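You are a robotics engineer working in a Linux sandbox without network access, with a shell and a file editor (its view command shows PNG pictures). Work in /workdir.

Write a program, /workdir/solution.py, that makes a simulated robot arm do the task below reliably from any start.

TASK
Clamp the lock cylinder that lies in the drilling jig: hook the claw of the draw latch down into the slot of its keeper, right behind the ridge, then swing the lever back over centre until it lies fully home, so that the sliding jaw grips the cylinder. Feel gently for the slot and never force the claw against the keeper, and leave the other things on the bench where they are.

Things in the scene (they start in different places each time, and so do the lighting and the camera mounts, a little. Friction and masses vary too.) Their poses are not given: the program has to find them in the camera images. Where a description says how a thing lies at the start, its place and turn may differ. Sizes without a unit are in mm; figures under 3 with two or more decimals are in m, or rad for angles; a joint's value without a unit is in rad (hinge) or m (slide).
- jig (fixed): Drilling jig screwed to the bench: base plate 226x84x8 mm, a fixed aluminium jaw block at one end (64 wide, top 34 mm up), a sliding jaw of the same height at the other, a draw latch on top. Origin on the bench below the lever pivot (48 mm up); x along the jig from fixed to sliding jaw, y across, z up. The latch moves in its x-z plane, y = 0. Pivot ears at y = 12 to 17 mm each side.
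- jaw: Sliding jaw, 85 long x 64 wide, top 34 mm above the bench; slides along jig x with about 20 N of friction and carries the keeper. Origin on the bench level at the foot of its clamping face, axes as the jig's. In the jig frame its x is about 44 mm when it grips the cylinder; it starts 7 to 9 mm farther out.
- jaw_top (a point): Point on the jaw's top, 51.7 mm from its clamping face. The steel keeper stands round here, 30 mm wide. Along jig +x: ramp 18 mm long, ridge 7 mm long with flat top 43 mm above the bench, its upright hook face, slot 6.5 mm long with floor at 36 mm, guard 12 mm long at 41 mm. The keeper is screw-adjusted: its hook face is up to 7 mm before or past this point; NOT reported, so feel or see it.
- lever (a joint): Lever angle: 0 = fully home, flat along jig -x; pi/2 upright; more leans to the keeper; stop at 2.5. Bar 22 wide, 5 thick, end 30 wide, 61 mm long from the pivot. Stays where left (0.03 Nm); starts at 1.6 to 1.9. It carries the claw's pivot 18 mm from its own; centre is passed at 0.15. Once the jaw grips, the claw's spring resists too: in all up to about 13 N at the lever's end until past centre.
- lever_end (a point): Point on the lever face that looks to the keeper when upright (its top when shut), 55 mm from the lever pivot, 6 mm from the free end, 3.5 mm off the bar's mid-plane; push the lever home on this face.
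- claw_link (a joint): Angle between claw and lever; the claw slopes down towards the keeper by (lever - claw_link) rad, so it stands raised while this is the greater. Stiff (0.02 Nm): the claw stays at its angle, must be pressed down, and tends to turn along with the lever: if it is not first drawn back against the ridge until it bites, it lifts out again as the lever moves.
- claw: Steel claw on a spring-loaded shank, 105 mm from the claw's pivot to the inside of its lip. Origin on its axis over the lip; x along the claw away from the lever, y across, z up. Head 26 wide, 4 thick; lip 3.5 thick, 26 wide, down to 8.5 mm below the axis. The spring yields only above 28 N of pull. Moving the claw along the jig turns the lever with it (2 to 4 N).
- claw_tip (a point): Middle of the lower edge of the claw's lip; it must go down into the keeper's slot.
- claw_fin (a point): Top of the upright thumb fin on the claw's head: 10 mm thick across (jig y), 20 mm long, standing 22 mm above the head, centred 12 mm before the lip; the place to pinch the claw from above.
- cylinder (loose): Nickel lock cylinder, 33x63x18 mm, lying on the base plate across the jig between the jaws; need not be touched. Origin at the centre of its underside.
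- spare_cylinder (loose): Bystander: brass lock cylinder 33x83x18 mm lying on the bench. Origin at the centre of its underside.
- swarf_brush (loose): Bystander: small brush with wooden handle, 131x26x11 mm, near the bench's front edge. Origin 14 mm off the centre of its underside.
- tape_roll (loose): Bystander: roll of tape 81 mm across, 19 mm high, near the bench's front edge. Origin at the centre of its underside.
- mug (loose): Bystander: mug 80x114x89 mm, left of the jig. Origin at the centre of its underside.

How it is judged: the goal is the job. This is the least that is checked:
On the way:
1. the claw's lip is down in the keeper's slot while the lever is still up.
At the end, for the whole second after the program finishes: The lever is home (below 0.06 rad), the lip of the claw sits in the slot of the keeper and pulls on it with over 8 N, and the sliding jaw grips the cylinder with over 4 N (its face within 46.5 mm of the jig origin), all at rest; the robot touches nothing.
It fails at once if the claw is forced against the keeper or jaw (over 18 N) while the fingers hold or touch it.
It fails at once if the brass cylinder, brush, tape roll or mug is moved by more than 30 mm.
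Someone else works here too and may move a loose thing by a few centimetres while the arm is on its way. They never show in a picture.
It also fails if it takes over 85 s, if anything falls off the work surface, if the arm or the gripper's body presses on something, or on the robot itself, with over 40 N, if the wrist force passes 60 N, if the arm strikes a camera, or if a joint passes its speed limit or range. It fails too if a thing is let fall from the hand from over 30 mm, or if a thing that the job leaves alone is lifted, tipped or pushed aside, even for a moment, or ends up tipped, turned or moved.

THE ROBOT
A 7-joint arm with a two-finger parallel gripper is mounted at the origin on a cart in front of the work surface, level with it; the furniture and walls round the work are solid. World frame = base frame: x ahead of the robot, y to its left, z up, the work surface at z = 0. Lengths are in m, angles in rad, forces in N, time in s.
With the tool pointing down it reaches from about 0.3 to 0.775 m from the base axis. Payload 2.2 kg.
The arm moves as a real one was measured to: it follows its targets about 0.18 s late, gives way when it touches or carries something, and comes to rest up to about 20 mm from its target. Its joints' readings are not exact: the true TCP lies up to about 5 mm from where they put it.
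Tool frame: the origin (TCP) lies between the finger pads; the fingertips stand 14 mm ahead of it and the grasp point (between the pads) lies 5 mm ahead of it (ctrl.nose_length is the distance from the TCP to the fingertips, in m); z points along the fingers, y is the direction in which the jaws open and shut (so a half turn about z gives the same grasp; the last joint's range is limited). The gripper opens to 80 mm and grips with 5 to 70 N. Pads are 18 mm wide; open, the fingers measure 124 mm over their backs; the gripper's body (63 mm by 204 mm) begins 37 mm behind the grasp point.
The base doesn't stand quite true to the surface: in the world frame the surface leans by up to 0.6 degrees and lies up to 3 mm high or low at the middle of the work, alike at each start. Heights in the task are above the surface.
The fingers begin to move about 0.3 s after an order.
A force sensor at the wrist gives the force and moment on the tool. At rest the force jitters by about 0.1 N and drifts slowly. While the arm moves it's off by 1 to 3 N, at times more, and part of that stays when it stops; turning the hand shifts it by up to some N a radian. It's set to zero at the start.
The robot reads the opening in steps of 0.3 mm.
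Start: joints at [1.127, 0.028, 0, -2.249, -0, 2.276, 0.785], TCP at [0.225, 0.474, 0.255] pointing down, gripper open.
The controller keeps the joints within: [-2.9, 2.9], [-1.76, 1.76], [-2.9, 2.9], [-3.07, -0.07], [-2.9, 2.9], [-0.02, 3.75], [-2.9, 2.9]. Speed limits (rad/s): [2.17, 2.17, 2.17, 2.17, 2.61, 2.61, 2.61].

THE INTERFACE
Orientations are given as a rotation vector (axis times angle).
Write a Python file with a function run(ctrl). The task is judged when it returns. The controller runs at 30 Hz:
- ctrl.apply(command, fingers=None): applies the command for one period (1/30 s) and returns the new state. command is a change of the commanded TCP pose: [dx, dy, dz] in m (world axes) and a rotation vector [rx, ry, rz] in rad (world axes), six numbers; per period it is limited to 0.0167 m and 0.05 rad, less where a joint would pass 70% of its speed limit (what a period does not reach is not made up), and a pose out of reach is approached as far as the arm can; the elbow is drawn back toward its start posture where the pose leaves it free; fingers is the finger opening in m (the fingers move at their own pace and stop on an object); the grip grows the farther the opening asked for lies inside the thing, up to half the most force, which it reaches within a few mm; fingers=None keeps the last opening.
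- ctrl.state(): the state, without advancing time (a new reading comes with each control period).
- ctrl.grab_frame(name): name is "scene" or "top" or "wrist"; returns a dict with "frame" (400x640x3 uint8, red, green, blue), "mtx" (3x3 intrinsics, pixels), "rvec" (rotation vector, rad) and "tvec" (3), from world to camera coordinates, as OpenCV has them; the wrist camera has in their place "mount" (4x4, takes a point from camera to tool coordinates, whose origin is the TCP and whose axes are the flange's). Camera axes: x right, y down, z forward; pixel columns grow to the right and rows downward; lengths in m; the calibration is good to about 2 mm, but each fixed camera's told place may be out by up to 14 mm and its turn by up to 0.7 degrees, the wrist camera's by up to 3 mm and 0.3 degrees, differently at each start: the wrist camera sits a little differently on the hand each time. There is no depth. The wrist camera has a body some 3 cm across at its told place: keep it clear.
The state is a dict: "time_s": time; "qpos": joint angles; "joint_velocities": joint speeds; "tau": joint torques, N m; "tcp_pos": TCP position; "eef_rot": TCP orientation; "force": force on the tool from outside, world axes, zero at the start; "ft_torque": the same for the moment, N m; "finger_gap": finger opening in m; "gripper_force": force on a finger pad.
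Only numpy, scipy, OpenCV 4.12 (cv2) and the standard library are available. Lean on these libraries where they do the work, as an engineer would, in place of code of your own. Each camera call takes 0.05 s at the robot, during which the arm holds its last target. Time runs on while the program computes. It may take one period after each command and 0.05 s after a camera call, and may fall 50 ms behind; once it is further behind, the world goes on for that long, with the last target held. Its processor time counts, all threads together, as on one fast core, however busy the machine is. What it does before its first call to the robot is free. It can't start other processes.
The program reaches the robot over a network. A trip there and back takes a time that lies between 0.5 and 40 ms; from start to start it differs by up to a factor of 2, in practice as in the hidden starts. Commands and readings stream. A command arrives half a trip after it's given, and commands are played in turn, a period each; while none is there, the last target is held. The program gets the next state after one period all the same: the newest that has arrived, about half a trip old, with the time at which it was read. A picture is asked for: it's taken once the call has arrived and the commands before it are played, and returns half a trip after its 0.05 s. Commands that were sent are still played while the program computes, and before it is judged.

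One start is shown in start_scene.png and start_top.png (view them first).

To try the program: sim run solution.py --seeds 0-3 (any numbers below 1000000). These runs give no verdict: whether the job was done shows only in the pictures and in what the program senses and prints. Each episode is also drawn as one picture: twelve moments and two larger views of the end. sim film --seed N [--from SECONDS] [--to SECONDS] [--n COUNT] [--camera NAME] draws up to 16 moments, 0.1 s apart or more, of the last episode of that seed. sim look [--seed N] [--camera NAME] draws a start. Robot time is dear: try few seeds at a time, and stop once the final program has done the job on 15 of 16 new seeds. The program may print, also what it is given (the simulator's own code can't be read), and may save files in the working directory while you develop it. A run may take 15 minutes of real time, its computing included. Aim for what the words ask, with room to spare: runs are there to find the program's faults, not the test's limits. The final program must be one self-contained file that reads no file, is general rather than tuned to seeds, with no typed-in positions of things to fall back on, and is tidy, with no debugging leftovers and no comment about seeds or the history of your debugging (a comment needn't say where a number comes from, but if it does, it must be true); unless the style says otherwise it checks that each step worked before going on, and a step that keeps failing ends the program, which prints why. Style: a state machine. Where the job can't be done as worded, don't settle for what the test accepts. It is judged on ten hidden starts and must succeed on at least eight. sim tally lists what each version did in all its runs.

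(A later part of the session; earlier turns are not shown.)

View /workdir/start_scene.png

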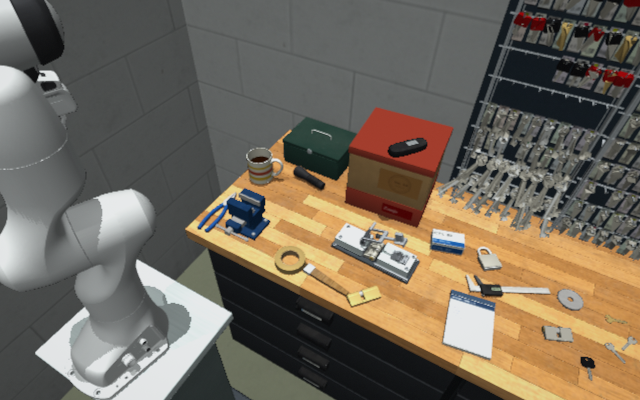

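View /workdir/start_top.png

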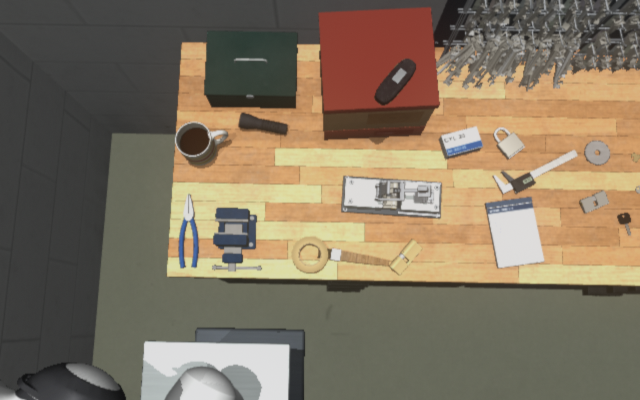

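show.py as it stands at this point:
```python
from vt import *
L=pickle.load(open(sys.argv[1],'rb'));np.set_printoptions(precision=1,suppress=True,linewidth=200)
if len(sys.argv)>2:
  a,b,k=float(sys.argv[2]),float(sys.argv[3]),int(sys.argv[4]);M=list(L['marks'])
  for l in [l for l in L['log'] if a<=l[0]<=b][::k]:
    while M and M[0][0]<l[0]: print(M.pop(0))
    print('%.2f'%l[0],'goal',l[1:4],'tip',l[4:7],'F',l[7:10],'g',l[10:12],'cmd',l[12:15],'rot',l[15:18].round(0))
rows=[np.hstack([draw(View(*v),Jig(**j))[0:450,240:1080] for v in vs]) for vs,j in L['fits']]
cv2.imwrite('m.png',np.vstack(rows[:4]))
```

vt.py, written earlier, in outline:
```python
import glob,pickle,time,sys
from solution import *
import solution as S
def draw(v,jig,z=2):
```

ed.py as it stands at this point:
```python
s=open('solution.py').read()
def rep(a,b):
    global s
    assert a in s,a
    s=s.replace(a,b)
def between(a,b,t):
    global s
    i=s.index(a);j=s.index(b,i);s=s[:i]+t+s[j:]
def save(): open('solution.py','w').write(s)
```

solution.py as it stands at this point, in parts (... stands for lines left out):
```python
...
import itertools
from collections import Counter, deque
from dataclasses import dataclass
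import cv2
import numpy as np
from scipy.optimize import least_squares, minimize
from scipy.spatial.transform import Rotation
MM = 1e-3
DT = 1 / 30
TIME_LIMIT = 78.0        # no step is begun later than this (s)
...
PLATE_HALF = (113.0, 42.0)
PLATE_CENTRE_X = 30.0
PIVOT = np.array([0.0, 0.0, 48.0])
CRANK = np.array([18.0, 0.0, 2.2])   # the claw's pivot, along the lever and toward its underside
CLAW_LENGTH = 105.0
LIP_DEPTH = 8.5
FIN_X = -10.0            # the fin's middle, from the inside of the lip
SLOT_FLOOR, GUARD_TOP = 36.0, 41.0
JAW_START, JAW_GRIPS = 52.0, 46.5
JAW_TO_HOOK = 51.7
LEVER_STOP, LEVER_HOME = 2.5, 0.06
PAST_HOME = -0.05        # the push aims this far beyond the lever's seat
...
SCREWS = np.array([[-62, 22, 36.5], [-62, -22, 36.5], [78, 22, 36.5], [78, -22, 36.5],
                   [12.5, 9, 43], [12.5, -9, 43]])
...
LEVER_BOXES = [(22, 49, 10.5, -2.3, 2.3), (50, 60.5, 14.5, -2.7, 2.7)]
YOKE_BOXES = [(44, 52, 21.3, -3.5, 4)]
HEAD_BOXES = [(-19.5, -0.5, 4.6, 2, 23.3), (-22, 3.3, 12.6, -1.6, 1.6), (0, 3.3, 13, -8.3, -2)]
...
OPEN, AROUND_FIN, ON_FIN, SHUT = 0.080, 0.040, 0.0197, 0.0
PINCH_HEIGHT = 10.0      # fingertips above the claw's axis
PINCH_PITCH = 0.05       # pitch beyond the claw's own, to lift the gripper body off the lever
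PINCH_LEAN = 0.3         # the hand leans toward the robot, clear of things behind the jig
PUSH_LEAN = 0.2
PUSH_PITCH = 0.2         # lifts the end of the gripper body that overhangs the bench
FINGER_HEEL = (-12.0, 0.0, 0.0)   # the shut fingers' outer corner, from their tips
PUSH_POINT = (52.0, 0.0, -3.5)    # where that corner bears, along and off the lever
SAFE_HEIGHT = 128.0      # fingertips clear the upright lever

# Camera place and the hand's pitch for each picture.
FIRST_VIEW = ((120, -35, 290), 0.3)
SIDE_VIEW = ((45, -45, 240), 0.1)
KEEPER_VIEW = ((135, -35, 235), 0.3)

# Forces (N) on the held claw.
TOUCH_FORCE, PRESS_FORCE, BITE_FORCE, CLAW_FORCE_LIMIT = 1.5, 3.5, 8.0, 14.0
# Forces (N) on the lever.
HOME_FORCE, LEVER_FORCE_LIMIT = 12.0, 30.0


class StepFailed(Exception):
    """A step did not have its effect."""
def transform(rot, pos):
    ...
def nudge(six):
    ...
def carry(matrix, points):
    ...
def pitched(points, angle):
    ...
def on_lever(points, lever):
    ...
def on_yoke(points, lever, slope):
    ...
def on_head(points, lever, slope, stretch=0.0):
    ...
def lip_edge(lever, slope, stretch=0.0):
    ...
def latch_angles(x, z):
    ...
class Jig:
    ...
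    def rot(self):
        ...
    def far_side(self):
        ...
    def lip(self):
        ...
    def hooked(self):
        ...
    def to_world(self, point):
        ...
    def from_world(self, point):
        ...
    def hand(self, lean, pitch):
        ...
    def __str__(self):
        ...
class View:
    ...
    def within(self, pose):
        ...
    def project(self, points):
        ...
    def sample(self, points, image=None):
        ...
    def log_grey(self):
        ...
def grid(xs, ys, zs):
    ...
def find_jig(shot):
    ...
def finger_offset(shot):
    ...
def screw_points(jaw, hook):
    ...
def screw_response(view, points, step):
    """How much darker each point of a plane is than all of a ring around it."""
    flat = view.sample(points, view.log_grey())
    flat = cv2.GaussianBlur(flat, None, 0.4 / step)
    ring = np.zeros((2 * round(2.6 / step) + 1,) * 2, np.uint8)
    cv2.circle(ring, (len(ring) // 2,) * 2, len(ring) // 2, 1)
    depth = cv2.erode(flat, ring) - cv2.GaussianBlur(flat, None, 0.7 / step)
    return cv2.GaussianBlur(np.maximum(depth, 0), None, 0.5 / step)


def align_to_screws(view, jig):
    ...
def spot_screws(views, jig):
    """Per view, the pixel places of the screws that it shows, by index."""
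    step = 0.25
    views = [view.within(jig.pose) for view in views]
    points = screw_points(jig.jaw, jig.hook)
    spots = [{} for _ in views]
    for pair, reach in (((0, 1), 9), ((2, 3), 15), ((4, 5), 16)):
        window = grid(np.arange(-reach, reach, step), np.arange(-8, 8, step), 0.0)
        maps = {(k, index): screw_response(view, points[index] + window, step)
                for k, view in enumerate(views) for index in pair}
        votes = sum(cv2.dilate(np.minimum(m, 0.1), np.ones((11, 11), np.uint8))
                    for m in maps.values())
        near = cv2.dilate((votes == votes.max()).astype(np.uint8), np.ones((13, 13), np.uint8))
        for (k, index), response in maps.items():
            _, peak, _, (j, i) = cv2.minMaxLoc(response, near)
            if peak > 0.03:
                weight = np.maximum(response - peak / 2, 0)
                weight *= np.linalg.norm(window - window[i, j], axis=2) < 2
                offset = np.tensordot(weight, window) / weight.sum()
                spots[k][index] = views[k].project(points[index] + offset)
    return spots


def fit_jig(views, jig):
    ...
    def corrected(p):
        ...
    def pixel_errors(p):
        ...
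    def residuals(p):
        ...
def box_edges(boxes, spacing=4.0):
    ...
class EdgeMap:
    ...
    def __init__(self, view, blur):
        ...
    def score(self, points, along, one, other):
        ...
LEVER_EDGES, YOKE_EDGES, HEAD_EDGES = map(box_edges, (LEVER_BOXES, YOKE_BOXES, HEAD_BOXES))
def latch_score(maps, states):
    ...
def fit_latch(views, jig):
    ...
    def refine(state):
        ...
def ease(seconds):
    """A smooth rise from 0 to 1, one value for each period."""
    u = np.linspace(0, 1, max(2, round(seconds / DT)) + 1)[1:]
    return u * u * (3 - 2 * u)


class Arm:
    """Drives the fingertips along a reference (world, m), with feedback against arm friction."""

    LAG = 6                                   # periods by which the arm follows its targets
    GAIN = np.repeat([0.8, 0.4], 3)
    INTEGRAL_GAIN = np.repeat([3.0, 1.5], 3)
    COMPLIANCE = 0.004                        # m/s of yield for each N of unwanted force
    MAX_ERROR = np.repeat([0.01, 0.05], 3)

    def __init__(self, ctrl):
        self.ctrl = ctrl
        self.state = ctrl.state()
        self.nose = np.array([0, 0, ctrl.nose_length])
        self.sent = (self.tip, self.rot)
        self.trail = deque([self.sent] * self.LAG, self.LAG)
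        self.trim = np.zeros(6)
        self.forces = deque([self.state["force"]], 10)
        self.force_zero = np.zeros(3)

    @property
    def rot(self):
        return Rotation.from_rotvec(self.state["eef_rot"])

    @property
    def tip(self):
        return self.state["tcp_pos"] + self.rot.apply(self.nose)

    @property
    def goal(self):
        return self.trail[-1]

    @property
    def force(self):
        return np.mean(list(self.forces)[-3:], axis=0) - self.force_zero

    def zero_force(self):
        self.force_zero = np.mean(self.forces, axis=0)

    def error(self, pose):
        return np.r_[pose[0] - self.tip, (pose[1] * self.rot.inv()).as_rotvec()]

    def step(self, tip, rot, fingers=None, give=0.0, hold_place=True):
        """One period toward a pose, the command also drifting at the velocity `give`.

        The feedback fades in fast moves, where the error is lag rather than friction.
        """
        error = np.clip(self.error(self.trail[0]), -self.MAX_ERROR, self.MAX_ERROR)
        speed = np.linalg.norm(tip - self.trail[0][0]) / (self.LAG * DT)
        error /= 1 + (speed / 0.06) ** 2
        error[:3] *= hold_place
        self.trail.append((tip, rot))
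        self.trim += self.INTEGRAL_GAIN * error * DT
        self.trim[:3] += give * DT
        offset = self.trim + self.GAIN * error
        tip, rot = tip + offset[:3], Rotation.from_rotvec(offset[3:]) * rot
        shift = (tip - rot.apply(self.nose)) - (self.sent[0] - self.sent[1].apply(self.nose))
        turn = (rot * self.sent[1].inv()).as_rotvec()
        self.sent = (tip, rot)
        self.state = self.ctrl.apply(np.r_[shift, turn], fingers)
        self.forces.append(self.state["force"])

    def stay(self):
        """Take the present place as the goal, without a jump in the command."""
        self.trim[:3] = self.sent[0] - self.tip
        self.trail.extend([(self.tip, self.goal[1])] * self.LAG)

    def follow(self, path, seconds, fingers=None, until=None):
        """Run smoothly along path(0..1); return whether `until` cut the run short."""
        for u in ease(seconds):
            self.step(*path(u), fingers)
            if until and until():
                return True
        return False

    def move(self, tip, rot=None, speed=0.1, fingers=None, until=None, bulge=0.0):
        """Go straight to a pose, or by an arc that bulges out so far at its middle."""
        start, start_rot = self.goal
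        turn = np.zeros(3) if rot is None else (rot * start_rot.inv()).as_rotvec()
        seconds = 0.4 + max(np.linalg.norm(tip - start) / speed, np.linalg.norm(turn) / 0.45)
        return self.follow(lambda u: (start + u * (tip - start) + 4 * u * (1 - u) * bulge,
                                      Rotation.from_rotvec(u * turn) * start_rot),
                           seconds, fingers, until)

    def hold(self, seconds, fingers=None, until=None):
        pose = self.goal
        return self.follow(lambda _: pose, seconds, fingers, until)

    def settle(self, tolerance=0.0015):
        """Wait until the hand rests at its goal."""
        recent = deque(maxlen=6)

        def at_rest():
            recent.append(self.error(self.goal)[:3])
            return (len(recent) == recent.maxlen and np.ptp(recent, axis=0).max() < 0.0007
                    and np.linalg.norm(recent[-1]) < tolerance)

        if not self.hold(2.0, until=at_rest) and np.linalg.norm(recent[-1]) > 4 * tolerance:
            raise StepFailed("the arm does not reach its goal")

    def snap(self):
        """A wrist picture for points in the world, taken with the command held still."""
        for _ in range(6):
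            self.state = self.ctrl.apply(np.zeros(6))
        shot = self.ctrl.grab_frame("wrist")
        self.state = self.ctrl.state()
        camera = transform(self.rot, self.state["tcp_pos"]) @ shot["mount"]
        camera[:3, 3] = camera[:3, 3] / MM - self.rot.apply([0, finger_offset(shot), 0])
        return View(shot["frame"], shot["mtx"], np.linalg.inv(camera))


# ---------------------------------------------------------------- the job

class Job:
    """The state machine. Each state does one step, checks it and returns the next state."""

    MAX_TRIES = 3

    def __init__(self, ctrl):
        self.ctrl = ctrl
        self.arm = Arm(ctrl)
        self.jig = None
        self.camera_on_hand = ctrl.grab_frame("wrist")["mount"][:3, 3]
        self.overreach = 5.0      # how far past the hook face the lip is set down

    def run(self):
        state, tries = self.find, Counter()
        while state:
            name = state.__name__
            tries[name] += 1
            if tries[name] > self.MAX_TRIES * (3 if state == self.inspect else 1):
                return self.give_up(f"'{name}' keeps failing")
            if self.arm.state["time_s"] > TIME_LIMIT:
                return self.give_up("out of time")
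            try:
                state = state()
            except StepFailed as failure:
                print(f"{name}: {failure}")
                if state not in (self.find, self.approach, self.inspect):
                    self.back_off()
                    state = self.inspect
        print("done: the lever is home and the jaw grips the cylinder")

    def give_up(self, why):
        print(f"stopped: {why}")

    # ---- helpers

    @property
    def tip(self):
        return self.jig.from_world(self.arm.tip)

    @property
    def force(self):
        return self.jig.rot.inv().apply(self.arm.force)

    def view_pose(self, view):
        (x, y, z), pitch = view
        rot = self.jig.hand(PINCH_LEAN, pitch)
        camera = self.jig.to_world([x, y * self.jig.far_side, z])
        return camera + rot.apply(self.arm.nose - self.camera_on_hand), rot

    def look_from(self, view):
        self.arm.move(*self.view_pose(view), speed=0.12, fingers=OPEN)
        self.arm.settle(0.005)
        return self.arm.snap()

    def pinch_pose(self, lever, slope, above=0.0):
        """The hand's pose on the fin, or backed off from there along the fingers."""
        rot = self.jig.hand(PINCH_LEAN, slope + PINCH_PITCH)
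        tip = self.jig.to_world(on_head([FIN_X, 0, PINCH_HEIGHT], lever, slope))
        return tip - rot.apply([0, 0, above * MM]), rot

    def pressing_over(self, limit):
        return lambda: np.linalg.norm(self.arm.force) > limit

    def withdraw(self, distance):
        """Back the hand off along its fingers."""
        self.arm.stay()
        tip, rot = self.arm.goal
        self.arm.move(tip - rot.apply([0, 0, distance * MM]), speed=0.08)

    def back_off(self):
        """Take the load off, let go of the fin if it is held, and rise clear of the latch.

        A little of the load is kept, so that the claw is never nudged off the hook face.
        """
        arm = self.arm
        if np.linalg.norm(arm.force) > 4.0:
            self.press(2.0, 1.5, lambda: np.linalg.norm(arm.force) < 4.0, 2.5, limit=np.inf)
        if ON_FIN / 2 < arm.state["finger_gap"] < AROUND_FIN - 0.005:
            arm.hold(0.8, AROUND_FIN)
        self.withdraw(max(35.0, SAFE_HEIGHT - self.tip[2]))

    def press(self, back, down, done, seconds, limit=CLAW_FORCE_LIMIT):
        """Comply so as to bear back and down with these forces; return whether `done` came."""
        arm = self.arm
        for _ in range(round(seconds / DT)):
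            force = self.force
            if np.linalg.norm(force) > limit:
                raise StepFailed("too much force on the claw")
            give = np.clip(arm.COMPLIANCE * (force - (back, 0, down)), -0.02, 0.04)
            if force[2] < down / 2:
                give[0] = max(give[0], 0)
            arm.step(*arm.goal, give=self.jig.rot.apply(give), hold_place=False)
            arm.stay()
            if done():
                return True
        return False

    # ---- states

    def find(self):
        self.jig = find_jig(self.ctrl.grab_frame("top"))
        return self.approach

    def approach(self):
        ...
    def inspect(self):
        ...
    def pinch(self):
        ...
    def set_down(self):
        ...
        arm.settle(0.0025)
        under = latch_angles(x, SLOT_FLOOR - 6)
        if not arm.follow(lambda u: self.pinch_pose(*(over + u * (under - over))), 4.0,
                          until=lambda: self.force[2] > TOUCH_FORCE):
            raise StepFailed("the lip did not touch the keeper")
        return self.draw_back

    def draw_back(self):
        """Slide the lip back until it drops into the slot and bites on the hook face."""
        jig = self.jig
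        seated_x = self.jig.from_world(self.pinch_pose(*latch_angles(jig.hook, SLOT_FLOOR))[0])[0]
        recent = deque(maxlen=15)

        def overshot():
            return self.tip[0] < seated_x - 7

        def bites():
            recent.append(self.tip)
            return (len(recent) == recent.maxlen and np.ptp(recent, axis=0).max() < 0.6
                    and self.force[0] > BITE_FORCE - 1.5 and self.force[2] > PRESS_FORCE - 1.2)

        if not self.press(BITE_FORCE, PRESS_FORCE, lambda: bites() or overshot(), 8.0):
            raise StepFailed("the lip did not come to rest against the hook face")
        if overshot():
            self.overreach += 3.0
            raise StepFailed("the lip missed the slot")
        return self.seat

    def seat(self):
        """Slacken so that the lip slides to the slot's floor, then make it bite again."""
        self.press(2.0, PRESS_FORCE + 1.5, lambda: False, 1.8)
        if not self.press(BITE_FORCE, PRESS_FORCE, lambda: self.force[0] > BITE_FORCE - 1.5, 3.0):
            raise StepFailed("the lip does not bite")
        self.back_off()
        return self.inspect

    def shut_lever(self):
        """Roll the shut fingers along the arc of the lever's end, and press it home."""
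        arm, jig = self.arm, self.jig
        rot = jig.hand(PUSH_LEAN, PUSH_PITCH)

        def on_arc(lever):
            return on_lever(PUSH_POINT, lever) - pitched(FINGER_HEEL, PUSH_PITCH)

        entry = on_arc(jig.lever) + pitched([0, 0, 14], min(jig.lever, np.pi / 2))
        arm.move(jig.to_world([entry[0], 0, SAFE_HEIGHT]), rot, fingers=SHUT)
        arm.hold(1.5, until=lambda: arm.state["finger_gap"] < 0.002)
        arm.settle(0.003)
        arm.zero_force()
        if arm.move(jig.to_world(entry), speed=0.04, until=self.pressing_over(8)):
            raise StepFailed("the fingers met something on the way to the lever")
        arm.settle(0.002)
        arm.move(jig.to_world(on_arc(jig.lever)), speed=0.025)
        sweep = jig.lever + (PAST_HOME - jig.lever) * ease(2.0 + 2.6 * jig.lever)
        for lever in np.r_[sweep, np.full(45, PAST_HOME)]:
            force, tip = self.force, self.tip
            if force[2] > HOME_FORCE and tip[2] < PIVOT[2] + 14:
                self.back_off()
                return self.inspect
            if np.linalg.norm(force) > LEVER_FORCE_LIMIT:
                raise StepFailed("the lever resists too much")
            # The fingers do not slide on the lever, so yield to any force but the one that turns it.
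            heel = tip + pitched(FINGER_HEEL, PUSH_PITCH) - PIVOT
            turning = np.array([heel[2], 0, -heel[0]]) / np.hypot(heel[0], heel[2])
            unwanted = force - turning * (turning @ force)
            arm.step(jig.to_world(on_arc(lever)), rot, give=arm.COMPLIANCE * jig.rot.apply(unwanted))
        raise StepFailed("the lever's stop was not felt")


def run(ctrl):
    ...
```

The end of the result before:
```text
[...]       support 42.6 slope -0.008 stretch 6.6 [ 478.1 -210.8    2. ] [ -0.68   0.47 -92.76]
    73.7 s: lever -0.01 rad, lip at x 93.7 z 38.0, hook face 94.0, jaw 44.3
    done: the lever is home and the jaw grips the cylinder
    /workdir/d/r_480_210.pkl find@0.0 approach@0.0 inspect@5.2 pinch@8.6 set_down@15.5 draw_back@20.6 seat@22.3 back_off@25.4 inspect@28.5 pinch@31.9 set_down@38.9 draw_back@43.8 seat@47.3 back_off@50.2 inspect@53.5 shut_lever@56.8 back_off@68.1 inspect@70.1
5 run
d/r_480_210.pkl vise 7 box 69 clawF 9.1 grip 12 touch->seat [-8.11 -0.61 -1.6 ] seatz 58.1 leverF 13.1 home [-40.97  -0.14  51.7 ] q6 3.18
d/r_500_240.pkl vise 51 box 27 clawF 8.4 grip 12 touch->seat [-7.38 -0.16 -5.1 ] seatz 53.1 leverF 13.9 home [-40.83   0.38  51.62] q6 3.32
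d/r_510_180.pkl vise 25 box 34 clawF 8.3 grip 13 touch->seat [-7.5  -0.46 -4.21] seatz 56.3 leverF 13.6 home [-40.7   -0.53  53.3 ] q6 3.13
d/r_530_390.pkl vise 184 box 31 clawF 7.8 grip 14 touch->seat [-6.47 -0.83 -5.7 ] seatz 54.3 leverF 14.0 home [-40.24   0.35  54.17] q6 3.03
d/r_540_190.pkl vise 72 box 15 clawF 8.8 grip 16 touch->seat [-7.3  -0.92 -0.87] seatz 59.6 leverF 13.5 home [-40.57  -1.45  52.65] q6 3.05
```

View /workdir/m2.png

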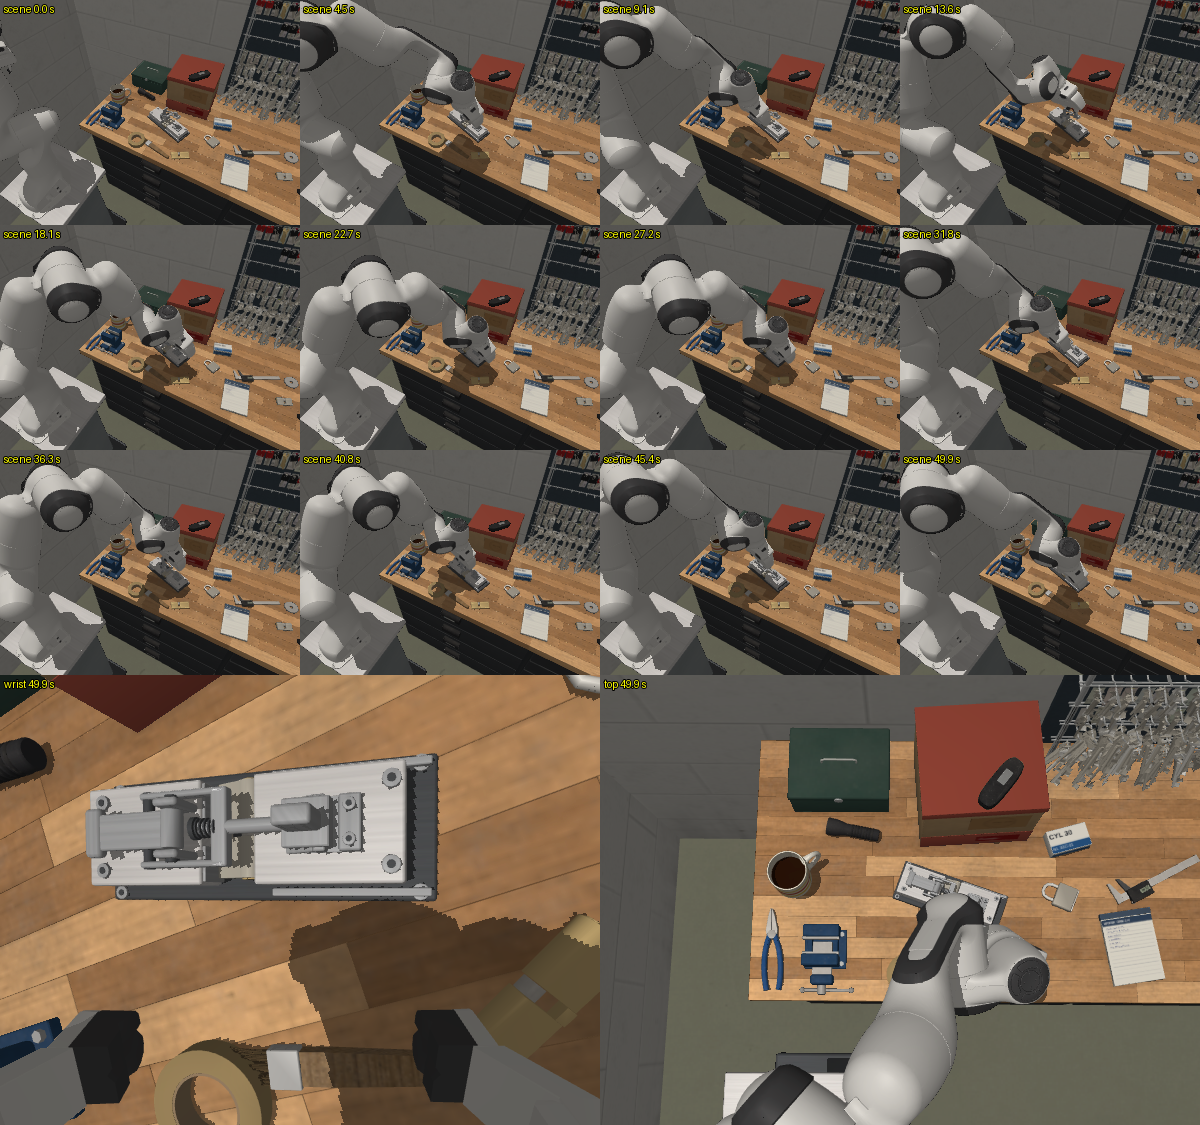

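```bash
cd /workdir; python3 show.py d/r_480_210.pkl 14.5 27.5 6;  python3 show.py d/r_540_190.pkl 19.5 27 6; cat > vt3.py <<'E'
from vt import *
L=pickle.load(open('d/r_540_190.pkl','rb'));jig=Jig(**L['fits'][1][1]);rows=[]
for s in L['snaps'][:3]:
    v=View(*s[:3]).within(jig.pose);g=grid(np.arange(-80,150,.28),np.arange(-40,40,.28),36.5);r=screw_response(v,g,.28)
    rows.append(np.hstack([v.sample(g).transpose(1,0,2)[...,::-1],np.dstack([np.clip(r.T*1500,0,255).astype('uint8')]*3)]))
cv2.imwrite('m.png',np.vstack(rows))
E
python3 vt3.py
```

View /workdir/m.png

```text
(0.0, 'find')
(0.0, 'approach')
(5.1667, 'inspect')
(8.5667, 'pinch')
14.50 goal [ 83.6  -0.  110. ] tip [ 83.9   0.2 109.8] F [-0.  -0.1 -0.1] g [40.  0.] cmd [ 89.6   6.1 109. ] rot [-2.  2.  4.]
14.70 goal [ 83.6  -0.  110. ] tip [ 84.5   0.1 110. ] F [ 0.1 -0.  -0.1] g [40.  0.] cmd [ 88.7   6.1 108.9] rot [-2.  2.  3.]
14.90 goal [ 83.6  -0.  110. ] tip [ 84.9   0.1 110.1] F [ 0.  -0.   0.2] g [31.4  0. ] cmd [ 87.7   6.1 108.8] rot [-2.  2.  3.]
15.10 goal [ 83.6  -0.  110. ] tip [ 82.    0.8 107.4] F [-0.5 -0.4 -0.6] g [20.  7.] cmd [ 90.3   5.3 111.7] rot [-4. -0.  0.]
15.30 goal [ 83.6  -0.  110. ] tip [ 82.1   0.9 107.5] F [-2.5 -0.1 -2.4] g [20.  11.5] cmd [ 90.9   4.8 113.1] rot [-3. -1. -2.]
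(15.4667, 'set_down')
15.50 goal [ 83.6  -0.  110. ] tip [ 82.3   1.  107.6] F [-2.5 -0.5 -2.7] g [20.  11.7] cmd [ 91.7   4.1 114.5] rot [-3. -1. -2.]
15.70 goal [ 84.1  -0.  109.1] tip [ 82.7   0.9 107.8] F [-2.8 -0.2 -2.8] g [20.  11.8] cmd [ 92.7   3.6 114.8] rot [ 7. -1. -2.]
15.90 goal [ 85.4   0.  107. ] tip [ 83.4   0.5 107. ] F [-1.4  0.3 -1.4] g [20.  11.5] cmd [ 94.4   3.3 113.4] rot [27. -1. -1.]
16.10 goal [ 87.1   0.  104. ] tip [ 85.7   0.7 103.7] F [-1.9  0.3 -0.6] g [20.   9.4] cmd [ 95.7   2.9 112.3] rot [39.  4. -1.]
16.30 goal [ 89.1  -0.  100.2] tip [ 87.6   0.6 100.9] F [-1.9  0.7 -1.7] g [20.  10.4] cmd [ 97.4   2.7 110. ] rot [45.  6. -0.]
16.50 goal [91.1 -0.  95.9] tip [89.3  0.3 98.2] F [-2.   1.9 -3.2] g [20. 12.] cmd [ 99.6   2.7 105.9] rot [48.  1. -1.]
16.70 goal [93.  -0.  91.1] tip [90.3 -0.4 96.7] F [-1.9  2.9 -4.5] g [20.  16.3] cmd [102.4   3.   99.5] rot [50.  0. -3.]
16.90 goal [94.7 -0.  86.3] tip [91.4 -0.6 94.5] F [-1.7  3.  -4.1] g [20.  19.7] cmd [105.6   3.5  91. ] rot [52. -1. -4.]
17.10 goal [96.1 -0.  81.6] tip [94.6 -0.4 87.8] F [-2.2  2.7 -2.6] g [20.  16.9] cmd [106.6   3.7  85.6] rot [51. -2. -2.]
17.30 goal [97.1 -0.  77.4] tip [96.6 -0.4 82.9] F [-1.9  2.2 -2.1] g [20.  17.4] cmd [107.    3.9  80.8] rot [45. -4. -1.]
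17.50 goal [97.8 -0.  73.9] tip [98.1 -0.4 78.7] F [-1.9  2.2 -2. ] g [20.  17.4] cmd [107.1   4.1  76. ] rot [39. -4. -0.]
17.70 goal [98.2 -0.  71.4] tip [99.4 -0.3 74.5] F [-1.6  2.1 -1.6] g [20.  16.9] cmd [106.4   4.3  73.2] rot [29. -4.  1.]
17.90 goal [98.4 -0.  70.2] tip [100.   -0.2  71.9] F [-0.8  1.3 -1.4] g [20. 17.] cmd [105.4   4.4  71.7] rot [17. -3.  1.]
18.10 goal [98.4 -0.  70.1] tip [100.2  -0.1  70.5] F [-0.5  0.7 -1. ] g [20.  16.8] cmd [104.3   4.4  71.5] rot [ 6. -1.  2.]
18.30 goal [98.5 -0.  70. ] tip [100.2  -0.1  70.4] F [-0.   0.8 -1. ] g [20.  16.9] cmd [103.3   4.5  71.3] rot [ 4. -0.  2.]
18.50 goal [98.5 -0.  69.7] tip [100.1  -0.2  70.4] F [ 0.2  1.  -1. ] g [20. 17.] cmd [102.4   4.6  70.8] rot [6. 0. 2.]
18.70 goal [98.7 -0.  69.1] tip [100.1  -0.2  70.3] F [ 0.7  1.1 -1.1] g [20.  17.4] cmd [101.7   4.7  69.7] rot [9. 1. 2.]
18.90 goal [98.9 -0.  68.4] tip [100.1  -0.1  69.7] F [ 1.5  0.5 -1.3] g [20.  17.1] cmd [101.2   4.7  68.5] rot [12.  1.  2.]
19.10 goal [99.2 -0.  67.4] tip [100.2  -0.1  68.7] F [ 1.3  0.5 -1.3] g [20. 17.] cmd [100.8   4.8  67.4] rot [13. -0.  2.]
19.30 goal [99.5 -0.  66.3] tip [100.3  -0.2  67.7] F [ 1.6  0.8 -1. ] g [20.  16.8] cmd [100.5   5.   66.1] rot [14. -2.  2.]
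19.50 goal [99.8 -0.  65.1] tip [100.3  -0.2  66.4] F [ 1.3  0.9 -0.7] g [20.  16.8] cmd [100.5   5.1  64.7] rot [15. -2.  2.]
19.70 goal [100.1  -0.   63.7] tip [100.4  -0.2  65.1] F [ 1.4  0.8 -0.8] g [20.  16.6] cmd [100.6   5.2  63.3] rot [15. -2.  1.]
19.90 goal [100.4   0.   62.3] tip [100.4  -0.2  63.6] F [ 1.3  0.8 -0.9] g [20.  16.5] cmd [100.8   5.3  61.9] rot [14. -3.  1.]
20.10 goal [100.7  -0.   60.9] tip [100.5  -0.2  62.1] F [ 1.3  0.9 -0.9] g [20.  16.4] cmd [101.2   5.4  60.4] rot [14. -3.  1.]
20.30 goal [101.    0.   59.4] tip [100.5  -0.2  60.6] F [ 1.1  0.7 -0.6] g [20.  16.3] cmd [101.8   5.6  59. ] rot [13. -3.  0.]
20.50 goal [101.3  -0.   57.9] tip [100.5  -0.2  59.7] F [ 0.2 -0.1  1. ] g [20.  17.4] cmd [102.5   5.7  57.2] rot [12. -4. -1.]
(20.6333, 'draw_back')
20.70 goal [100.5  -0.2  59.6] tip [100.5  -0.2  59.6] F [-0.2 -0.5  2.1] g [20. 19.] cmd [101.8   5.5  55.7] rot [ 9. -3. -2.]
20.90 goal [100.5  -0.2  59.6] tip [100.5  -0.2  59.6] F [ 0.3 -0.9  2.4] g [20.  20.2] cmd [97.8  5.  54.8] rot [ 2. -1. -1.]
21.10 goal [100.4  -0.2  59.6] tip [100.4  -0.2  59.6] F [ 1.5 -1.5  2.6] g [20.  20.4] cmd [93.8  4.1 54. ] rot [0. 1. 0.]
21.30 goal [100.2  -0.1  59.5] tip [100.2  -0.1  59.6] F [ 2.7 -1.2  2.4] g [20.  20.6] cmd [89.8  2.9 53.3] rot [-2.  3.  1.]
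21.50 goal [100.1  -0.   59.5] tip [100.1  -0.   59.5] F [ 3.7 -1.6  2.4] g [20.  20.9] cmd [86.   1.8 52.4] rot [-3.  5.  2.]
21.70 goal [100.   -0.1  59.5] tip [100.   -0.1  59.5] F [ 4.8 -1.2  3.1] g [20.3 21.2] cmd [83.   0.6 51.7] rot [-4.  6.  2.]
21.90 goal [99.9 -0.1 59.4] tip [99.9 -0.  59.4] F [ 5.5 -1.5  4.1] g [20.3 21.2] cmd [80.8 -0.3 51.7] rot [-4.  7.  3.]
22.10 goal [99.8 -0.  59.3] tip [99.8 -0.  59.3] F [ 6.1 -2.4  6.1] g [20.3 21.2] cmd [79.  -1.8 52.9] rot [-3.  8.  4.]
(22.2667, 'seat')
22.30 goal [99.8 -0.  59.4] tip [99.7 -0.  59.4] F [ 6.4 -1.4  5.2] g [20.  20.8] cmd [78.5 -3.6 54.7] rot [-2.  9.  4.]
22.50 goal [98.2  0.2 59.5] tip [98.1  0.2 59.4] F [ 6.8 -1.3  4.3] g [20.  20.3] cmd [81.9 -4.6 54.5] rot [-3.  8.  2.]
22.70 goal [98.1  0.2 59.5] tip [98.1  0.1 59.5] F [ 5.4 -0.6  4. ] g [20. 20.] cmd [85.3 -5.4 53.6] rot [-2.  8.  2.]
22.90 goal [98.2  0.1 59.4] tip [98.2  0.1 59.4] F [4.  0.1 5. ] g [20.  19.9] cmd [87.5 -5.6 53.1] rot [-2.  8.  1.]
23.10 goal [98.3  0.  59.4] tip [98.3  0.  59.4] F [3.6 0.3 5.3] g [20.  19.6] cmd [89.  -5.5 53.3] rot [-0.  7.  1.]
23.30 goal [98.3  0.  59.4] tip [98.3  0.  59.4] F [3.1 0.6 5.6] g [20.  19.3] cmd [90.  -5.2 53.7] rot [ 2.  6. -0.]
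23.50 goal [98.3  0.  59.4] tip [98.3  0.  59.4] F [2.8 1.  5.5] g [20. 19.] cmd [90.8 -4.6 54.1] rot [ 3.  5. -1.]
23.70 goal [98.4 -0.  59.4] tip [98.4 -0.  59.4] F [2.7 1.3 5.4] g [20.  18.8] cmd [91.4 -3.9 54.5] rot [ 5.  4. -2.]
23.90 goal [98.4 -0.  59.4] tip [98.4 -0.  59.4] F [2.7 1.5 5.3] g [20.  18.7] cmd [92.1 -2.7 54.8] rot [ 5.  2. -3.]
24.10 goal [98.4 -0.  59.4] tip [98.4 -0.  59.4] F [2.2 0.8 5.3] g [20. 19.] cmd [91.8 -1.8 55.2] rot [ 3.  1. -5.]
24.30 goal [98.3  0.  59.5] tip [98.3  0.1 59.5] F [3.2 0.3 4.9] g [20.  19.1] cmd [87.8 -1.3 56.7] rot [ 3. -0. -4.]
24.50 goal [98.2  0.1 59.5] tip [98.2  0.1 59.5] F [ 4.4 -0.6  3.9] g [20.  19.3] cmd [84.3 -1.3 57.5] rot [ 2. -0. -1.]
24.70 goal [98.1  0.2 59.5] tip [98.1  0.2 59.5] F [ 5.3 -1.   3.6] g [20.  19.5] cmd [81.7 -1.9 57.6] rot [ 1. -0.  1.]
24.90 goal [98.   0.3 59.5] tip [98.   0.3 59.6] F [ 5.8 -2.   3.5] g [20.  19.6] cmd [79.8 -2.8 57.6] rot [0. 0. 3.]
25.10 goal [97.6  0.3 59.6] tip [97.3  0.3 59.6] F [ 6.  -1.6  3.6] g [20.  19.6] cmd [78.1 -4.4 57.6] rot [-1. -0.  5.]
25.30 goal [95.4  0.  59.5] tip [94.4 -0.4 58.9] F [ 5.  -0.6  0.2] g [20.  17.1] cmd [76.4 -5.4 57.4] rot [-4. -2.  4.]
(25.4, 'back_off')
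25.50 goal [92.4 -0.8 58.1] tip [92.4 -0.8 58. ] F [6.7 0.5 0.8] g [20.  17.2] cmd [78.4 -5.3 55.5] rot [-7. -3.  4.]
25.70 goal [92.5 -0.9 58. ] tip [92.5 -0.9 58. ] F [5.5 1.1 1.4] g [20. 17.] cmd [81.7 -4.6 55.1] rot [-6. -2.  3.]
25.90 goal [92.6 -1.  58. ] tip [92.6 -1.  57.9] F [4.8 1.6 2.4] g [20.  16.9] cmd [84.2 -3.6 55.2] rot [-6. -2.  2.]
26.10 goal [92.6 -1.  57.9] tip [92.6 -1.  57.9] F [4.2 1.5 2.9] g [20.  16.7] cmd [86.4 -2.2 56.3] rot [-5. -2.  1.]
26.30 goal [92.7 -0.9 58. ] tip [92.7 -0.9 58. ] F [3.3 0.8 2.9] g [20.  16.5] cmd [87.7 -1.2 57.4] rot [-4. -3.  1.]
26.50 goal [92.7 -0.9 58. ] tip [92.7 -0.9 58. ] F [2.7 0.4 2.5] g [20.  16.4] cmd [88.2 -0.9 57.9] rot [-3. -3.  0.]
26.70 goal [92.7 -0.9 58. ] tip [92.7 -0.9 58. ] F [2.7 0.4 2.5] g [20.  16.4] cmd [88.2 -1.  57.9] rot [-3. -4.  0.]
26.90 goal [92.7 -0.9 58. ] tip [89.3 -0.2 57.5] F [-0.4  0.4 -0. ] g [35.1  0. ] cmd [91.2 -1.3 58.4] rot [-8. -6. -6.]
27.10 goal [92.7 -0.9 58. ] tip [89.7 -0.6 57.2] F [-0.5  0.2 -0.1] g [40.  0.] cmd [94.  -2.1 58.9] rot [-8. -7. -5.]
27.30 goal [91.5 -2.  58. ] tip [91.8 -2.1 56.7] F [ 0.2 -0.2 -0.2] g [40.  0.] cmd [93.2 -1.2 60.6] rot [-6. -8. -2.]
27.50 goal [93.4 -4.5 65.8] tip [91.9 -2.  56.8] F [-0.3  0.  -0.1] g [40.  0.] cmd [95.1 -3.8 69.2] rot [-7. -7. -2.]
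(0.0, 'find')
(0.0, 'approach')
(5.025, 'inspect')
(8.6333, 'pinch')
(15.5083, 'set_down')
19.51 goal [99.2  0.  65.3] tip [98.8 -0.1 66.3] F [ 1.  -0.3 -3. ] g [20.  19.3] cmd [100.    8.6  69.3] rot [12. -4.  1.]
19.71 goal [99.5 -0.  64. ] tip [98.9 -0.1 65. ] F [ 0.7 -0.6 -2.8] g [20.  19.2] cmd [100.7   8.7  68. ] rot [12. -4.  0.]
19.91 goal [99.8 -0.  62.6] tip [98.9 -0.1 63.6] F [ 0.1 -0.2 -2.8] g [20.  19.2] cmd [101.5   8.8  66.7] rot [12. -5. -0.]
20.11 goal [100.1   0.   61.1] tip [98.9 -0.2 62.2] F [ 0.  -0.3 -2.5] g [20.  19.1] cmd [102.5   8.9  65.3] rot [12. -5. -1.]
20.31 goal [100.4   0.   59.7] tip [98.9 -0.2 60.7] F [-0.8 -0.5 -2.4] g [20.  19.1] cmd [103.7   9.   64. ] rot [11. -6. -1.]
20.51 goal [100.7   0.   58.2] tip [99.  -0.1 60.6] F [-1.1 -1.5 -1. ] g [20.3 21.5] cmd [105.    9.1  61.3] rot [12. -6. -2.]
20.71 goal [100.9   0.   56.8] tip [99.  -0.2 60.5] F [-2.  -2.2  1.1] g [20.3 23.7] cmd [106.3   9.2  57.8] rot [14. -5. -4.]
(20.7417, 'draw_back')
20.91 goal [99.  -0.2 60.5] tip [99.  -0.2 60.5] F [-2.4 -2.3  2. ] g [20.3 25.9] cmd [102.5   7.3  58.3] rot [ 5. -2. -4.]
21.11 goal [98.9 -0.3 60.4] tip [99.  -0.3 60.4] F [-1.1 -1.8  1.8] g [20.3 26.7] cmd [101.9   5.8  56.9] rot [ 1.  1. -3.]
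21.31 goal [98.8  0.1 60.9] tip [98.8  0.1 60.9] F [ 0.2 -2.1  4. ] g [20.3 29.3] cmd [97.9  4.3 56.6] rot [-1.  3. -1.]
21.51 goal [98.7  0.1 60.9] tip [98.7  0.1 60.9] F [ 1.3 -1.9  3.4] g [20.3 29.6] cmd [93.9  2.8 56.6] rot [-2.  4.  1.]
21.71 goal [98.6  0.1 60.9] tip [98.6  0.1 60.9] F [ 2.4 -1.8  3. ] g [20.3 29.9] cmd [89.9  1.3 56.4] rot [-3.  5.  1.]
21.91 goal [98.5  0.1 60.9] tip [98.5  0.1 60.9] F [ 3.6 -1.8  2.8] g [20.3 30.2] cmd [86.  -0.2 55.9] rot [-4.  6.  2.]
22.11 goal [98.3  0.1 60.8] tip [98.3  0.1 60.8] F [ 4.9 -1.3  3.4] g [20.3 30.5] cmd [82.8 -1.5 55.5] rot [-5.  6.  2.]
22.31 goal [98.2  0.  60.7] tip [98.1  0.  60.7] F [ 5.7 -2.3  5.3] g [20.3 30.3] cmd [80.6 -2.8 55.9] rot [-3.  7.  4.]
22.51 goal [98.1  0.  60.7] tip [98.1 -0.  60.8] F [ 6.7 -1.7  5.1] g [20.3 30.2] cmd [79.  -4.6 57.6] rot [-2.  8.  5.]
(22.5083, 'seat')
22.71 goal [97.  -0.3 60.8] tip [96.8 -0.3 60.8] F [ 6.1 -0.6  4.2] g [20.3 29.8] cmd [82.5 -5.7 57.5] rot [-2.  7.  4.]
22.91 goal [96.7 -0.4 60.8] tip [96.7 -0.4 60.8] F [ 5.4 -0.5  4.1] g [20.3 29.5] cmd [85.4 -6.1 56.8] rot [-2.  8.  3.]
23.11 goal [96.7 -0.4 60.8] tip [96.8 -0.4 60.8] F [ 4.7 -0.3  4.4] g [20.3 29.4] cmd [88.1 -6.6 56.1] rot [-2.  8.  3.]
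23.31 goal [96.8 -0.4 60.8] tip [96.8 -0.4 60.8] F [ 3.6 -0.1  5. ] g [20.3 29.3] cmd [89.9 -6.8 55.8] rot [-2.  8.  2.]
23.51 goal [96.9 -0.4 60.8] tip [96.9 -0.4 60.8] F [ 3. -0.  5.] g [20.3 29.2] cmd [90.9 -6.8 55.8] rot [-1.  8.  2.]
23.71 goal [96.9 -0.4 60.8] tip [96.9 -0.4 60.8] F [2.4 0.2 5.2] g [20.3 29. ] cmd [91.4 -6.8 55.9] rot [-1.  7.  1.]
23.91 goal [96.9 -0.5 60.7] tip [96.9 -0.4 60.8] F [2.4 0.2 5.1] g [20.3 28.5] cmd [91.7 -6.6 56.1] rot [1. 6. 1.]
24.11 goal [96.9 -0.5 60.8] tip [96.9 -0.5 60.7] F [2.2 0.2 5.2] g [20.3 28.1] cmd [92.  -6.4 56.2] rot [ 3.  5. -0.]
24.31 goal [96.9 -0.5 60.7] tip [96.9 -0.5 60.8] F [2.3 0.8 5.1] g [20.3 28. ] cmd [92.1 -6.2 56.4] rot [ 4.  5. -1.]
24.51 goal [96.9 -0.5 60.8] tip [96.9 -0.5 60.8] F [3.1 0.9 4.5] g [20.3 27.9] cmd [88.1 -5.4 57.4] rot [ 4.  4. -0.]
24.71 goal [96.7 -0.5 60.8] tip [96.7 -0.5 60.8] F [4.7 0.6 3.9] g [20.3 27.8] cmd [84.7 -4.8 58. ] rot [5. 3. 0.]
24.91 goal [96.6 -0.5 60.8] tip [96.6 -0.5 60.8] F [ 5.6 -0.   3.9] g [20.3 27.7] cmd [82.5 -4.3 58.3] rot [6. 2. 1.]
25.11 goal [96.1 -0.5 60.8] tip [95.9 -0.5 60.8] F [ 6.  -0.9  4. ] g [20.3 27.9] cmd [80.6 -4.6 58.6] rot [5. 1. 1.]
25.31 goal [93.2 -1.2 59.9] tip [92.3 -1.1 59.8] F [ 4.4  1.1 -0.1] g [20.3 26.3] cmd [79.4 -5.  57.9] rot [-3. -3. -1.]
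25.51 goal [91.8 -1.1 59.6] tip [91.8 -1.1 59.6] F [5.6 0.3 3.5] g [20.3 26.9] cmd [78.2 -4.6 56.7] rot [-3. -3. -0.]
25.71 goal [91.7 -1.1 59.6] tip [91.7 -1.1 59.6] F [6.5 0.1 3.6] g [20.3 27. ] cmd [76.7 -4.4 56.8] rot [-4. -3.  1.]
(25.7083, 'back_off')
25.91 goal [91.8 -1.1 59.6] tip [91.8 -1.1 59.6] F [6.4 0.3 3.3] g [20.3 26.9] cmd [80.5 -4.3 58.5] rot [-4. -3.  1.]
26.11 goal [91.9 -1.1 59.6] tip [91.9 -1.1 59.7] F [5.1 0.7 2.6] g [20.3 26.8] cmd [83.6 -3.9 59.7] rot [-4. -3.  1.]
26.31 goal [91.9 -1.1 59.7] tip [92.  -1.1 59.7] F [4.1 1.  2.1] g [20.3 26.7] cmd [85.7 -3.2 60.4] rot [-4. -3.  1.]
26.51 goal [92.  -1.1 59.7] tip [92.  -1.1 59.7] F [3.5 1.  2. ] g [20.3 26.6] cmd [87.1 -2.5 60.8] rot [-4. -3.  1.]
26.71 goal [92.  -1.1 59.7] tip [92.  -1.1 59.7] F [3.1 1.1 1.8] g [20.3 26.5] cmd [87.5 -2.2 60.9] rot [-3. -3.  0.]
26.91 goal [92.  -1.1 59.7] tip [92.  -1.1 59.7] F [2.7 1.1 1.2] g [20.9  0.9] cmd [87.5 -2.2 60.9] rot [-3. -3.  0.]
```

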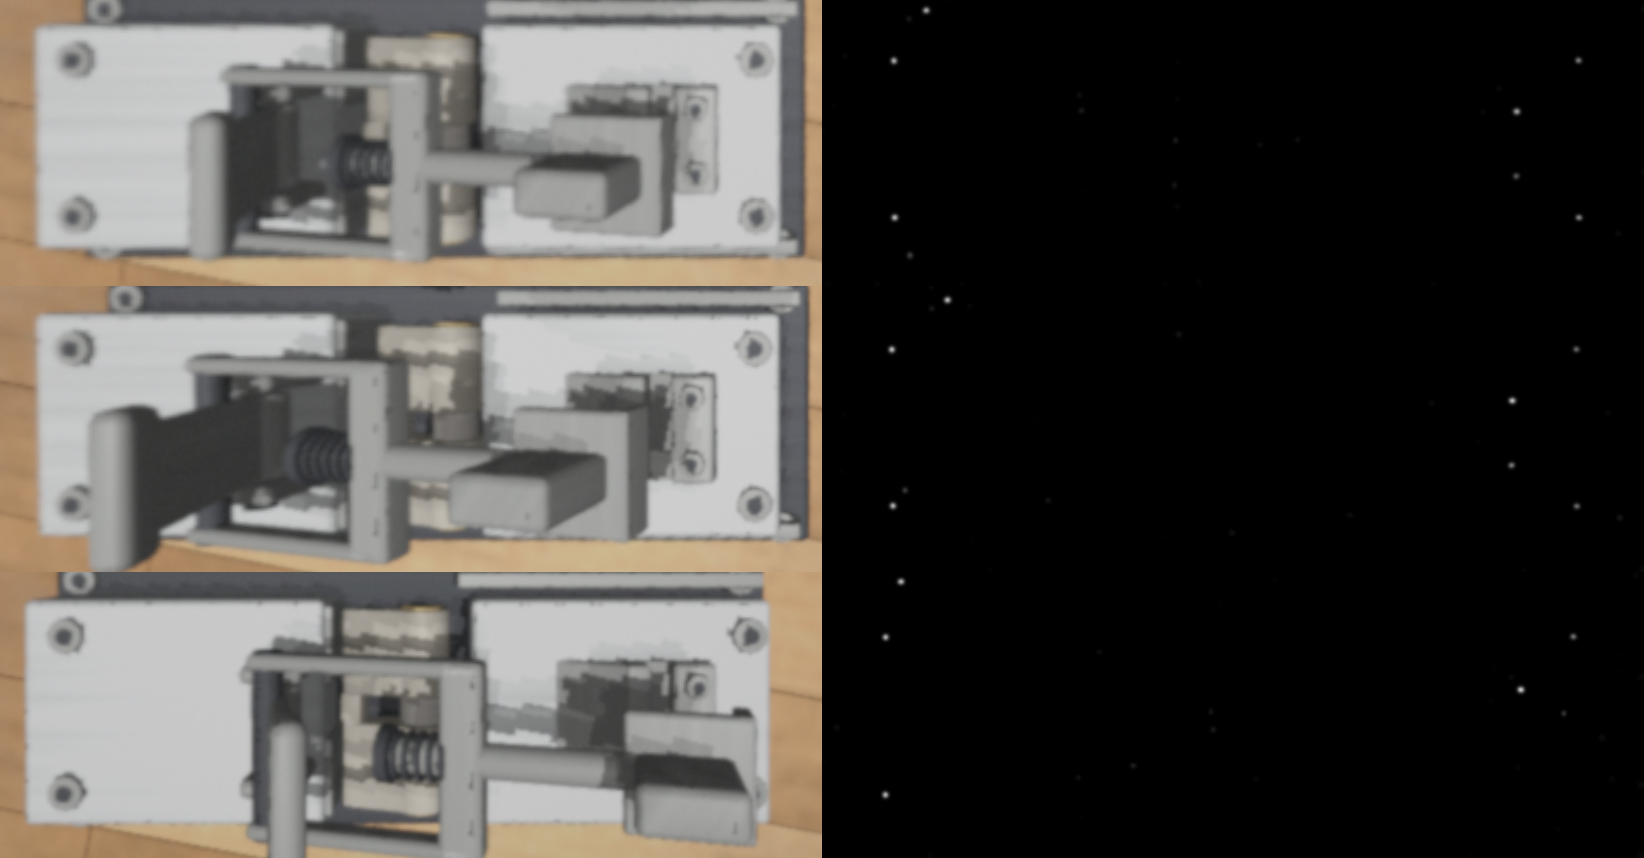

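```bash
cd /workdir; python3 - <<'E'
from ed import *
rep("cv2.erode(flat, ring) -","cv2.erode(flat, ring, borderValue=0) -")
rep("(((0, 1), 9), ((2, 3), 15), ((4, 5), 16))","(((0, 1), 10), ((2, 3), 16), ((4, 5), 17))")
rep("np.arange(-8, 8, step)","np.arange(-9, 9, step)")
rep("self.overreach = 5.0","self.overreach = 3.5")
rep("TOUCH_FORCE, PRESS_FORCE, BITE_FORCE, CLAW_FORCE_LIMIT = 1.5, 3.5, 8.0, 14.0","TOUCH_FORCE, SLIDE_FORCE, SEAT_FORCE = 1.5, 2.2, 5.0    # downward\nSLACK_FORCE, BITE_FORCE = 2.0, 9.0                      # back toward the lever\nCLAW_FORCE_LIMIT = 14.0")
between("    def draw_back(self","    def shut_lever",'''    def draw_back(self):
        """Slide the lip back until it drops into the slot and meets the hook face."""
        self.draw_until_bite()
        return self.seat

    def seat(self):
        """Slacken so that the lip slides to the slot's floor, then make it bite again."""
        x = self.tip[0]
        self.press(SLACK_FORCE, SEAT_FORCE, lambda: False, 1.8)
        self.draw_until_bite()
        if self.tip[0] < x - 1.5:     # it had only been stuck on the guard
            return self.seat
        self.back_off()
        return self.inspect

''')
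rep("    # ---- states",'''    def draw_until_bite(self):
        """Draw the claw back, lightly pressed down, until it holds firm near the hook face."""
        seated = on_head([FIN_X, 0, PINCH_HEIGHT], *latch_angles(self.jig.hook, SLOT_FLOOR))
        recent = deque(maxlen=10)

        def overshot():
            return self.tip[0] < seated[0] - 8

        def bites():
            recent.append(self.tip)
            return (len(recent) == recent.maxlen and np.ptp(recent, axis=0).max() < 0.5
                    and self.force[0] > BITE_FORCE - 1.3 and self.force[2] > SLIDE_FORCE / 2)

        if not self.press(BITE_FORCE, SLIDE_FORCE, lambda: bites() or overshot(), 7.0):
            raise StepFailed("the lip did not come to rest against the hook face")
        if overshot():
            self.overreach += 3.0
            raise StepFailed("the lip missed the slot")

    # ---- states''')
rep("self.press(2.0, 1.5,","self.press(SLACK_FORCE, TOUCH_FORCE,")
save()
E
cat > vt4.py <<'E'
from vt import *
for n in sorted(glob.glob('d/r_*')):
    L=pickle.load(open(n,'rb'));jig=Jig(**L['fits'][0][1]);jig.jaw=52;p0=jig.pose.copy();print(n)
    for i,s in enumerate(L['snaps']):
        j=Jig(p0.copy(),52,jig.hook)
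        try: fit_jig([View(*s[:3])],j);r='%s jaw %.1f hook %.1f'%(carry(np.linalg.inv(p0)@j.pose,np.array([90,0,40.]))-[90,0,40],j.jaw,j.hook)
        except StepFailed as e:r=str(e)
        print('  ',i,r,'qd %.3f'%abs(s[3]['joint_velocities']).max(),s[3]['qpos'][4:])
E
python3 vt4.py
```

```text
d/r_480_210.pkl
   0 [ 1.16 -0.84 -0.79] jaw 52.6 hook 102.0 qd 0.241 [ 0.67  2.35 -0.42]
   1 [ 0.46  0.02 -0.63] jaw 52.4 hook 101.9 qd 0.143 [ 0.79  2.45 -0.5 ]
   2 [-0.04  0.08  0.19] jaw 52.8 hook 102.5 qd 0.009 [ 0.75  2.81 -0.37]
   3 [ 0.11  0.06 -0.97] jaw 52.9 hook 102.3 qd 0.054 [ 0.64  2.51 -0.39]
   4 [-0.5   0.41  0.35] jaw 52.7 hook 102.3 qd 0.078 [ 0.7   2.81 -0.33]
   5 [ 0.4   0.06 -0.45] jaw 52.5 hook 102.0 qd 0.048 [ 0.64  2.51 -0.38]
   6 [-0.69  0.43  0.28] jaw 52.9 hook 102.6 qd 0.075 [ 0.7   2.81 -0.33]
   7 [-0.61  0.49  0.65] jaw 44.3 hook 94.0 qd 0.050 [ 0.68  2.81 -0.3 ]
   8 [ 0.44 -0.08 -0.19] jaw 44.4 hook 93.9 qd 0.030 [ 0.69  2.49 -0.42]
d/r_500_240.pkl
   0 [ 0.39 -1.67 -0.79] jaw 51.6 hook 102.8 qd 0.155 [ 0.57  2.09 -0.66]
   1 [-0.82 -0.02 -0.83] jaw 52.6 hook 103.7 qd 0.097 [ 0.54  2.19 -0.64]
   2 [0.11 0.09 0.3 ] jaw 51.8 hook 103.1 qd 0.004 [ 0.53  2.58 -0.63]
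   3 [ 0.7  -0.03 -0.27] jaw 51.4 hook 102.5 qd 0.003 [ 0.39  2.24 -0.53]
   4 [0.17 0.08 0.2 ] jaw 51.7 hook 103.0 qd 0.031 [ 0.49  2.59 -0.61]
   5 [0.33 0.13 0.53] jaw 44.5 hook 95.8 qd 0.004 [ 0.5   2.57 -0.61]
   6 [0.17 0.22 0.04] jaw 44.7 hook 95.8 qd 0.016 [ 0.45  2.23 -0.57]
d/r_510_180.pkl
   0 [ 1.18 -0.86 -0.64] jaw 52.3 hook 103.3 qd 0.222 [ 0.69  2.41 -0.33]
   1 [ 0.34  0.13 -0.17] jaw 52.4 hook 103.4 qd 0.137 [ 0.82  2.47 -0.45]
   2 [-0.01 -0.11 -0.02] jaw 52.8 hook 103.9 qd 0.029 [ 0.74  2.83 -0.3 ]
   3 [-0.07  0.09 -0.74] jaw 52.7 hook 103.7 qd 0.062 [ 0.65  2.55 -0.34]
   4 [-0.39  0.31  0.39] jaw 52.5 hook 103.6 qd 0.055 [ 0.7   2.85 -0.26]
   5 [-0.55  0.34  0.29] jaw 44.4 hook 95.5 qd 0.050 [ 0.65  2.83 -0.2 ]
   6 [ 0.06 -0.   -0.72] jaw 44.6 hook 95.5 qd 0.019 [ 0.7   2.53 -0.36]
d/r_530_390.pkl
   0 [ 0.53 -0.86 -0.57] jaw 52.6 hook 101.9 qd 0.124 [ 0.66  2.31 -0.26]
   1 [ 0.78 -0.09 -0.2 ] jaw 52.3 hook 101.6 qd 0.077 [ 0.6   2.39 -0.26]
   2 [0.11 0.08 0.08] jaw 53.4 hook 102.7 qd 0.018 [ 0.48  2.73 -0.12]
   3 [ 0.46  0.1  -0.22] jaw 52.5 hook 101.8 qd 0.005 [ 0.44  2.44 -0.16]
   4 [0.13 0.45 0.04] jaw 53.0 hook 102.5 qd 0.002 [ 0.39  2.75 -0.06]
   5 [-0.07  0.44  0.42] jaw 44.4 hook 94.0 qd 0.004 [ 0.39  2.73 -0.03]
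   6 [ 0.45 -0.05 -0.21] jaw 44.3 hook 93.6 qd 0.013 [ 0.47  2.43 -0.17]
d/r_540_190.pkl
   0 [ 2.48 -1.68  2.11] jaw 51.8 hook 100.1 qd 0.211 [ 0.75  2.48 -0.2 ]
   1 [ 1.34 -0.91  1.83] jaw 52.3 hook 100.5 qd 0.133 [ 0.88  2.57 -0.31]
   2 only 4 of the jig's six screws are visible qd 0.049 [ 0.68  2.9  -0.01]
   3 [ 2.5  -1.03  2.45] jaw 51.1 hook 99.5 qd 0.074 [ 0.69  2.65 -0.18]
   4 [ 0.24 -0.59  2.58] jaw 52.4 hook 101.1 qd 0.041 [0.58 2.93 0.05]
   5 [ 2.35 -1.04  2.52] jaw 51.2 hook 99.6 qd 0.075 [ 0.69  2.66 -0.17]
   6 [ 0.59 -0.68  2.7 ] jaw 52.4 hook 101.0 qd 0.036 [0.56 2.93 0.08]
   7 [ 0.23 -0.64  3.21] jaw 44.6 hook 93.5 qd 0.043 [0.55 2.92 0.1 ]
   8 [ 1.49 -1.07  2.69] jaw 44.6 hook 93.3 qd 0.002 [ 0.75  2.64 -0.22]
```

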